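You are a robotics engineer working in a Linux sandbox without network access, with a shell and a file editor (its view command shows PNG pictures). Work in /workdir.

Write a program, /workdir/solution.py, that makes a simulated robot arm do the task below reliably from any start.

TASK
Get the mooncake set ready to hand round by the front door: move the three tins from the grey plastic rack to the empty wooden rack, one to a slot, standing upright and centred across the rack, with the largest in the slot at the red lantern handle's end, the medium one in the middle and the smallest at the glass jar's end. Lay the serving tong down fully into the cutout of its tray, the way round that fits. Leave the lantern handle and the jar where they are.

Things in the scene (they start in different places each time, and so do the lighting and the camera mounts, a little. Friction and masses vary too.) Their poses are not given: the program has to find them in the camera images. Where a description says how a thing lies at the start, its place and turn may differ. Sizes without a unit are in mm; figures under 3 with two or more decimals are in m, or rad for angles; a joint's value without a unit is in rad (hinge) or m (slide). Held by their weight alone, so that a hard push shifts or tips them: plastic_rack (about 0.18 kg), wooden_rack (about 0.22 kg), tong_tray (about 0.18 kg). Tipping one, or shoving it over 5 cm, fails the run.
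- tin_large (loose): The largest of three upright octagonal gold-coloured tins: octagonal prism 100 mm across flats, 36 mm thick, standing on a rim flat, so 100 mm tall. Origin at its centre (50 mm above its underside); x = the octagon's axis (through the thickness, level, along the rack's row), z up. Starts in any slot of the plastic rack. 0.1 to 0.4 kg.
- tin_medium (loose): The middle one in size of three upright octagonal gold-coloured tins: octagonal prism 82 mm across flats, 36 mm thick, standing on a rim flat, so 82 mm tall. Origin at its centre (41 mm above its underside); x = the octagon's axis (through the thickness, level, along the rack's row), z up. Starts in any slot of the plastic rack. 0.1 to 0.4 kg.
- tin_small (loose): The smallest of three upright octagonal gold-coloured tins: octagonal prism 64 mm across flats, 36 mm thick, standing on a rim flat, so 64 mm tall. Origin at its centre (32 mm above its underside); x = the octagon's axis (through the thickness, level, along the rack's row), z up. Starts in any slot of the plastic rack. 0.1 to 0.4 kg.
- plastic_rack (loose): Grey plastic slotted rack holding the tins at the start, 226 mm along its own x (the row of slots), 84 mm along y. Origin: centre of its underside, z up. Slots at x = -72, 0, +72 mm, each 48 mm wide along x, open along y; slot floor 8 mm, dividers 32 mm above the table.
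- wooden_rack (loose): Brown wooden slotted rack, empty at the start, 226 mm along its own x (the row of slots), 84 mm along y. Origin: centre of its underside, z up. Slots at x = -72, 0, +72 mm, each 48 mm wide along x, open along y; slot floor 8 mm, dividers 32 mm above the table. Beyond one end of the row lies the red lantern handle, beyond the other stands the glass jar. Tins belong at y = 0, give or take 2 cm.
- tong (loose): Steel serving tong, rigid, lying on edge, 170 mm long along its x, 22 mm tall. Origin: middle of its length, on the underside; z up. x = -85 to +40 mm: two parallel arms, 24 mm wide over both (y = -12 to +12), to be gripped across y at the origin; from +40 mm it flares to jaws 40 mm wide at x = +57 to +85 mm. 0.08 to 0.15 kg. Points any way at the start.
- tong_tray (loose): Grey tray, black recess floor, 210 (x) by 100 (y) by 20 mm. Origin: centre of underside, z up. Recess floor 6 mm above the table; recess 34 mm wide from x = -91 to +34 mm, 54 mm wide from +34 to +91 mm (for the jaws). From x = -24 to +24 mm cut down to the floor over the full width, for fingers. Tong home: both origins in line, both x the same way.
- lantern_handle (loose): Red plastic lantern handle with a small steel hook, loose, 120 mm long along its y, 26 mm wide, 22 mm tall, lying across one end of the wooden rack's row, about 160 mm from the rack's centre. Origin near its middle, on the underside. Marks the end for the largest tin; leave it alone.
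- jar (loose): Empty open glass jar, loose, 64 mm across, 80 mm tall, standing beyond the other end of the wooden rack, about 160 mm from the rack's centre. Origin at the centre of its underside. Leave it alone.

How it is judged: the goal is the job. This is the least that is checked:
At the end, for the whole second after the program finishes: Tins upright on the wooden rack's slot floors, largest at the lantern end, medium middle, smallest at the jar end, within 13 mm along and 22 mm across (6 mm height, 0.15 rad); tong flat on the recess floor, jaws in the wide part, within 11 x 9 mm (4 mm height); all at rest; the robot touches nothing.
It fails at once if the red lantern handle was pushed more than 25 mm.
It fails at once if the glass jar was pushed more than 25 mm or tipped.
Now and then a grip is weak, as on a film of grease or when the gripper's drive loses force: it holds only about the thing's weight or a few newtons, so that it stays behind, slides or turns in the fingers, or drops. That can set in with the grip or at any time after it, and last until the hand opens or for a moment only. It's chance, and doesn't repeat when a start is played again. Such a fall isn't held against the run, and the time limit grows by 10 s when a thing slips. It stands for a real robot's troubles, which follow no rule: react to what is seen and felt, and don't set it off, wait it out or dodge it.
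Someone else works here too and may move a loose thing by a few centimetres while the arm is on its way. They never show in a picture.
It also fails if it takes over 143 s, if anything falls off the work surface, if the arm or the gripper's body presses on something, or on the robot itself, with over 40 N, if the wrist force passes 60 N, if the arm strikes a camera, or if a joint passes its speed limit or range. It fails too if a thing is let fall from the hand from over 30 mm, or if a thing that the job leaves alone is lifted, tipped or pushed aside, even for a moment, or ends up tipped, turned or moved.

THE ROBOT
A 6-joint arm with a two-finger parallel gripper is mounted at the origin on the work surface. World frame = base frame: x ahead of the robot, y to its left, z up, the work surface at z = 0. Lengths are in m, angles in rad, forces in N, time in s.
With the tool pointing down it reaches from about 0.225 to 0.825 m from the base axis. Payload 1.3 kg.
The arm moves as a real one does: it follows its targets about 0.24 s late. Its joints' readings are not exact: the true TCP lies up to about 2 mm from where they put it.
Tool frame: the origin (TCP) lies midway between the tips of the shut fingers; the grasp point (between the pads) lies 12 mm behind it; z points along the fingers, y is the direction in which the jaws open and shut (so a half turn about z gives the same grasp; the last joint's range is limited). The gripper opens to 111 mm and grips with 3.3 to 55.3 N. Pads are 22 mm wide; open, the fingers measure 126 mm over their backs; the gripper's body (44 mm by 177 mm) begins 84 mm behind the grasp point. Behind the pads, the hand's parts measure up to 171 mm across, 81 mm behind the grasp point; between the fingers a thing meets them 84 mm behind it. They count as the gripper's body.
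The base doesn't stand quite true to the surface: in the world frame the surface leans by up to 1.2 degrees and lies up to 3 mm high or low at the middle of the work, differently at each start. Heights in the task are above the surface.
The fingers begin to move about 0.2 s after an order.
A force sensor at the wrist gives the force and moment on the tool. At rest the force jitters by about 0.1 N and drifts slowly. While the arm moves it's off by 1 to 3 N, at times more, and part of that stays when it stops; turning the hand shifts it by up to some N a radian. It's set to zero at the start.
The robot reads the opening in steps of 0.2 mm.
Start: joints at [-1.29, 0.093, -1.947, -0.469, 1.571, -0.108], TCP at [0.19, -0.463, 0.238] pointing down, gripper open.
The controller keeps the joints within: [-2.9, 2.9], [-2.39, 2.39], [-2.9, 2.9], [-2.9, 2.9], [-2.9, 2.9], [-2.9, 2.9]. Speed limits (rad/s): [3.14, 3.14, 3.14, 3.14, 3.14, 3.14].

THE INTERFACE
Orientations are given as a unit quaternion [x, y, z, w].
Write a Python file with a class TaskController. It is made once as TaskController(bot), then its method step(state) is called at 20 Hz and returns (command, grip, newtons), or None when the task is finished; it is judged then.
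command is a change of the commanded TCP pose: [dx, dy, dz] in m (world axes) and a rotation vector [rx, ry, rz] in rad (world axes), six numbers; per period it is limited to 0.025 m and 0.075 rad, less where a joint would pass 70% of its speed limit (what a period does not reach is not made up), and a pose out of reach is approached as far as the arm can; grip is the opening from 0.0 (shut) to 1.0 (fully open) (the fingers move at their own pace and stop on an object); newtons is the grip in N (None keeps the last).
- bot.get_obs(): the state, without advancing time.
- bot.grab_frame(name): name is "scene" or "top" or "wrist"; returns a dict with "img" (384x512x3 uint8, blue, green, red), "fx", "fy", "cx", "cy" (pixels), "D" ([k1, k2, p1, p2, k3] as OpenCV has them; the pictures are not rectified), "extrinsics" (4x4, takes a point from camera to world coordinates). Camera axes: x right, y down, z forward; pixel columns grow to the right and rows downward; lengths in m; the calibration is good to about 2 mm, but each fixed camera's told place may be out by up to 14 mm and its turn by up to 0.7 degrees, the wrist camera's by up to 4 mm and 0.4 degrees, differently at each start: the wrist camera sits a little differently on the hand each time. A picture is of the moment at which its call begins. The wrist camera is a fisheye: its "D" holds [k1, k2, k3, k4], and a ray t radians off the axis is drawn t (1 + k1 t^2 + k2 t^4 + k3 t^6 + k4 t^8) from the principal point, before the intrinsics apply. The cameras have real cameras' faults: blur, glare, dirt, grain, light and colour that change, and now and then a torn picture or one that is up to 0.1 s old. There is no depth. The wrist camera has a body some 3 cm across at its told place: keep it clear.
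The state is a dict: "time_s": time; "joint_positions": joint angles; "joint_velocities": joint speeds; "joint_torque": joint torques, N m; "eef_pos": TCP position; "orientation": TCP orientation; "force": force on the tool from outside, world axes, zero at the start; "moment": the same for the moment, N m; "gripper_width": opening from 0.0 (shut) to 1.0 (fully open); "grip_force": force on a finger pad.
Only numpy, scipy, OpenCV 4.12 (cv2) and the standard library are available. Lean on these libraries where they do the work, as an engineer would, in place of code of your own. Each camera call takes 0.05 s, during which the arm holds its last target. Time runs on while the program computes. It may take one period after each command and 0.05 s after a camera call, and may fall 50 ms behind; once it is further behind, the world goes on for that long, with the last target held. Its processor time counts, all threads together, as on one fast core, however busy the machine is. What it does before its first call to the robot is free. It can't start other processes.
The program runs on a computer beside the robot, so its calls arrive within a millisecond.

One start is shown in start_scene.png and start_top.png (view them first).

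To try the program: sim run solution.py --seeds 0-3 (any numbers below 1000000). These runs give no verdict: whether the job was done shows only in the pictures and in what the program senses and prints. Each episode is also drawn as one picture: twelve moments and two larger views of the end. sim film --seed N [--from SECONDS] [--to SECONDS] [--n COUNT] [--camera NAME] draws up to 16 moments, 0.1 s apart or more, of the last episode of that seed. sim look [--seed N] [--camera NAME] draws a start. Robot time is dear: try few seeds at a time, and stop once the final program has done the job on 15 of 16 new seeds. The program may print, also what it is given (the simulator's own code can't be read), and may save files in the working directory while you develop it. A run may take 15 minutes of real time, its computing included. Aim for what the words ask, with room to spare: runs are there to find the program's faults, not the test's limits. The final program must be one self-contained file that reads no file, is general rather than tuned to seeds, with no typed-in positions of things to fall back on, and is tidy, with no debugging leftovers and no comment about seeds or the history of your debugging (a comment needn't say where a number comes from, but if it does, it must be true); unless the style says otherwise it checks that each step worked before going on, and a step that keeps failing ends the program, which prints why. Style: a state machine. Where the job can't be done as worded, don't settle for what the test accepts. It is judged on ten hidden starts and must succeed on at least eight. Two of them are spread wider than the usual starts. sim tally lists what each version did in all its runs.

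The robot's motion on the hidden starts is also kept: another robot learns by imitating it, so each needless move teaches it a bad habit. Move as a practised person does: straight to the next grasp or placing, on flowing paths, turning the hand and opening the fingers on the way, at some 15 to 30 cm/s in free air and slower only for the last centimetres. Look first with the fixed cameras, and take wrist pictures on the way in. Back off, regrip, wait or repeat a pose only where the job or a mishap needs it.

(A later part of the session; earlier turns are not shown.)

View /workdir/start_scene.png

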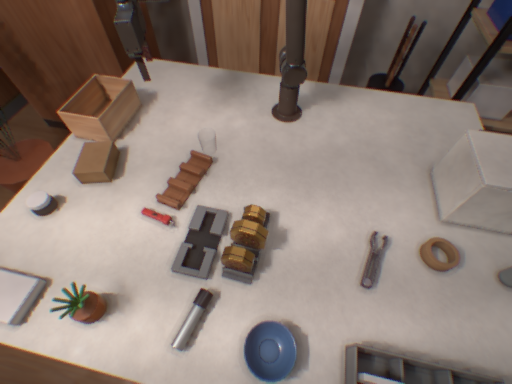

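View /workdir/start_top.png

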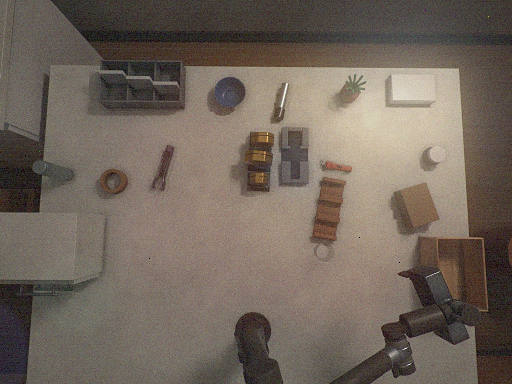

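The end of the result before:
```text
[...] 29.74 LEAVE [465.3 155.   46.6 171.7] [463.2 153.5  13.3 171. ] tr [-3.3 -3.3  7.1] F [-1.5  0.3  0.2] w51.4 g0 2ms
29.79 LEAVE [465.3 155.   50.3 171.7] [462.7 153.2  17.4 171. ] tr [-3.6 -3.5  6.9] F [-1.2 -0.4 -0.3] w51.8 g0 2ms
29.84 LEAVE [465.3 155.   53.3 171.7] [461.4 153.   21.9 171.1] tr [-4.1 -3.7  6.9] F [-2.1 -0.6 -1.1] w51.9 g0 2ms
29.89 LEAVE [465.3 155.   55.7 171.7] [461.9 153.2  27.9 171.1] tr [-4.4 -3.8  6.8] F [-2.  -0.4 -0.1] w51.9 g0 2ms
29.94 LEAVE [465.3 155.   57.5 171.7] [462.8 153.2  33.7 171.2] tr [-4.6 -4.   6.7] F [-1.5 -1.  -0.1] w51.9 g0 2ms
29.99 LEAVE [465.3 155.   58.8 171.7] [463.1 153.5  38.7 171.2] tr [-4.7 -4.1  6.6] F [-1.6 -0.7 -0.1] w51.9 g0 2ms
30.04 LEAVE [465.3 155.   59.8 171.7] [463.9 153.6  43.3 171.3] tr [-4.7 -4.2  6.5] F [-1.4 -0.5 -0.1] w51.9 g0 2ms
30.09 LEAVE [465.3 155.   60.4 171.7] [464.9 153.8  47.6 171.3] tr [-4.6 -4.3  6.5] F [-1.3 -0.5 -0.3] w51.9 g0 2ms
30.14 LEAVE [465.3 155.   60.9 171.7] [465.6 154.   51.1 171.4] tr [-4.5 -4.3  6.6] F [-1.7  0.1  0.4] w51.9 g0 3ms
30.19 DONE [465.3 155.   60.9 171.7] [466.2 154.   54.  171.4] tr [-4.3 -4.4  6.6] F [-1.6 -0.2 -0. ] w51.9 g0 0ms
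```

```bash
cd /workdir; cat >> dev/lib.py <<'E'
def fits(seed):
    out=[]
    for e in events(seed):
        if e[0]=='frame' and e[1]=='wrist': fr=e
        if e[0]=='follow':
            st=fr[2]; T=tool(st); w=st['gripper_width']*.111
            hand=[(f,T@pose((0,s*w/2,0))) for s,f in FINGERS.items()]+[(HAND_BODY,T)]
            out.append(dict(state=e[1],name=e[2],before=e[3],fit=e[4],q=e[5],T=e[6],cam=e[7],poses=e[8],held=e[9],prisms=e[11],st=st,frame=fr[3],tool=T,hand=hand,t=st['time_s'],seed=seed))
    return out
def mkview(f):
    v=View(f['frame'],True); v.camera=f['cam']; return v
E
cat > dev/t7.py <<'E'
from lib import *
F=[f for f in fits(2) if f['state']=='CARRY' and f['name']=='large tin']
D=[(mkview(f),f['T'],f['hand']+[(MODELS[f['name']],f['tool']@f['held'])]) for f in F]
log,fr=load('survey_1')
D+=[(View(fr[i][1],True),level(.5214,-.0995,-.002,-.04),[]) for i in (2,3)]
def mk(p):
    a,b,c,d,w,h=p
    return Model([box(-d,d,-w,w,0,8)]+[box(s*x,s*y,-w,w,8,h) for x,y in ((a,b),(c,d)) for s in (1,-1)],3*MM,2.0)
def sc(p,pr=False):
    m=mk(p); R=[refine(v,m,refine(v,m,T,o,resting(.008))[0],o,resting(.008)) for v,T,o in D]
    if pr: print(p,np.mean([r[1] for r in R])); print(np.array([show(r[0]) for r in R]))
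    return np.mean([r[1] for r in R])
p=np.array([24,48,96,113,42,32.]); sc(p,1)
for it in range(2):
  for k in (3,4,2,1,5):
    c=[(sc(p+np.eye(6)[k]*d),d) for d in (-3,-2,-1,-.5,0,.5,1,2)]; print(k,np.round([x[0] for x in c],3)); p[k]+=max(c)[1]
sc(p,1)
A=fits(2); ims=[]
for t in (4.6,5.45,10.8,11.85,18.3,19.0,23.3,27.9,28.3):
    f=min(A,key=lambda f:abs(f['t']-t)); it=[(Model(f['prisms']),f['T'])]
    if f['held'] is not None: it.append((MODELS[f['name']],f['tool']@f['held']))
    ims.append(draw(f['frame']['img'],mkview(f),it,2,f['hand'])[100:720,200:840])
cv2.imwrite('pics/a.png',grid(ims,3))
E
python3 dev/t7.py
```

View /workdir/pics/a.png

```text
[ 24.  48.  96. 113.  42.  32.] 0.3291125484510679
[[490.3 -89.7  -5.  -10. ]
 [490.3 -89.9  -4.6 -10. ]
 [489.9 -90.4  -4.5  -9.7]
 [489.7 -90.3  -5.1  -9.7]
 [489.7 -90.5  -5.   -9.8]
 [489.7 -90.6  -4.9  -9.8]
 [489.6 -90.6  -5.   -9.8]
 [521.6 -99.4  -3.6  -2.2]
 [521.2 -99.6  -3.6  -2.2]]
3 [0.345 0.347 0.342 0.335 0.329 0.322 0.315 0.308]
4 [0.313 0.332 0.357 0.357 0.347 0.328 0.308 0.29 ]
2 [0.304 0.32  0.341 0.35  0.357 0.362 0.366 0.368]
1 [0.361 0.366 0.37  0.369 0.368 0.364 0.36  0.353]
5 [0.386 0.384 0.378 0.374 0.37  0.365 0.359 0.346]
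3 [0.327 0.352 0.371 0.379 0.386 0.389 0.388 0.382]
4 [0.335 0.33  0.369 0.384 0.389 0.381 0.364 0.326]
2 [0.357 0.379 0.39  0.391 0.389 0.382 0.372 0.351]
1 [0.383 0.381 0.385 0.388 0.391 0.391 0.39  0.382]
5 [0.384 0.391 0.392 0.392 0.391 0.39  0.388 0.378]
[ 24.   47.5  97.5 111.5  41.5  28.5] 0.3921087926438074
[[ 490.8  -91.3   -0.7  -10. ]
 [ 490.8  -91.4   -0.6  -10.2]
 [ 490.6  -91.7   -0.5  -10. ]
 [ 490.8  -91.7   -0.3   -9.8]
 [ 490.8  -91.9   -0.2   -9.9]
 [ 490.7  -91.9   -0.3  -10. ]
 [ 490.7  -91.9   -0.4  -10. ]
 [ 521.6  -99.9    0.8   -2.3]
 [ 521.2 -100.4    1.2   -2.3]]
```

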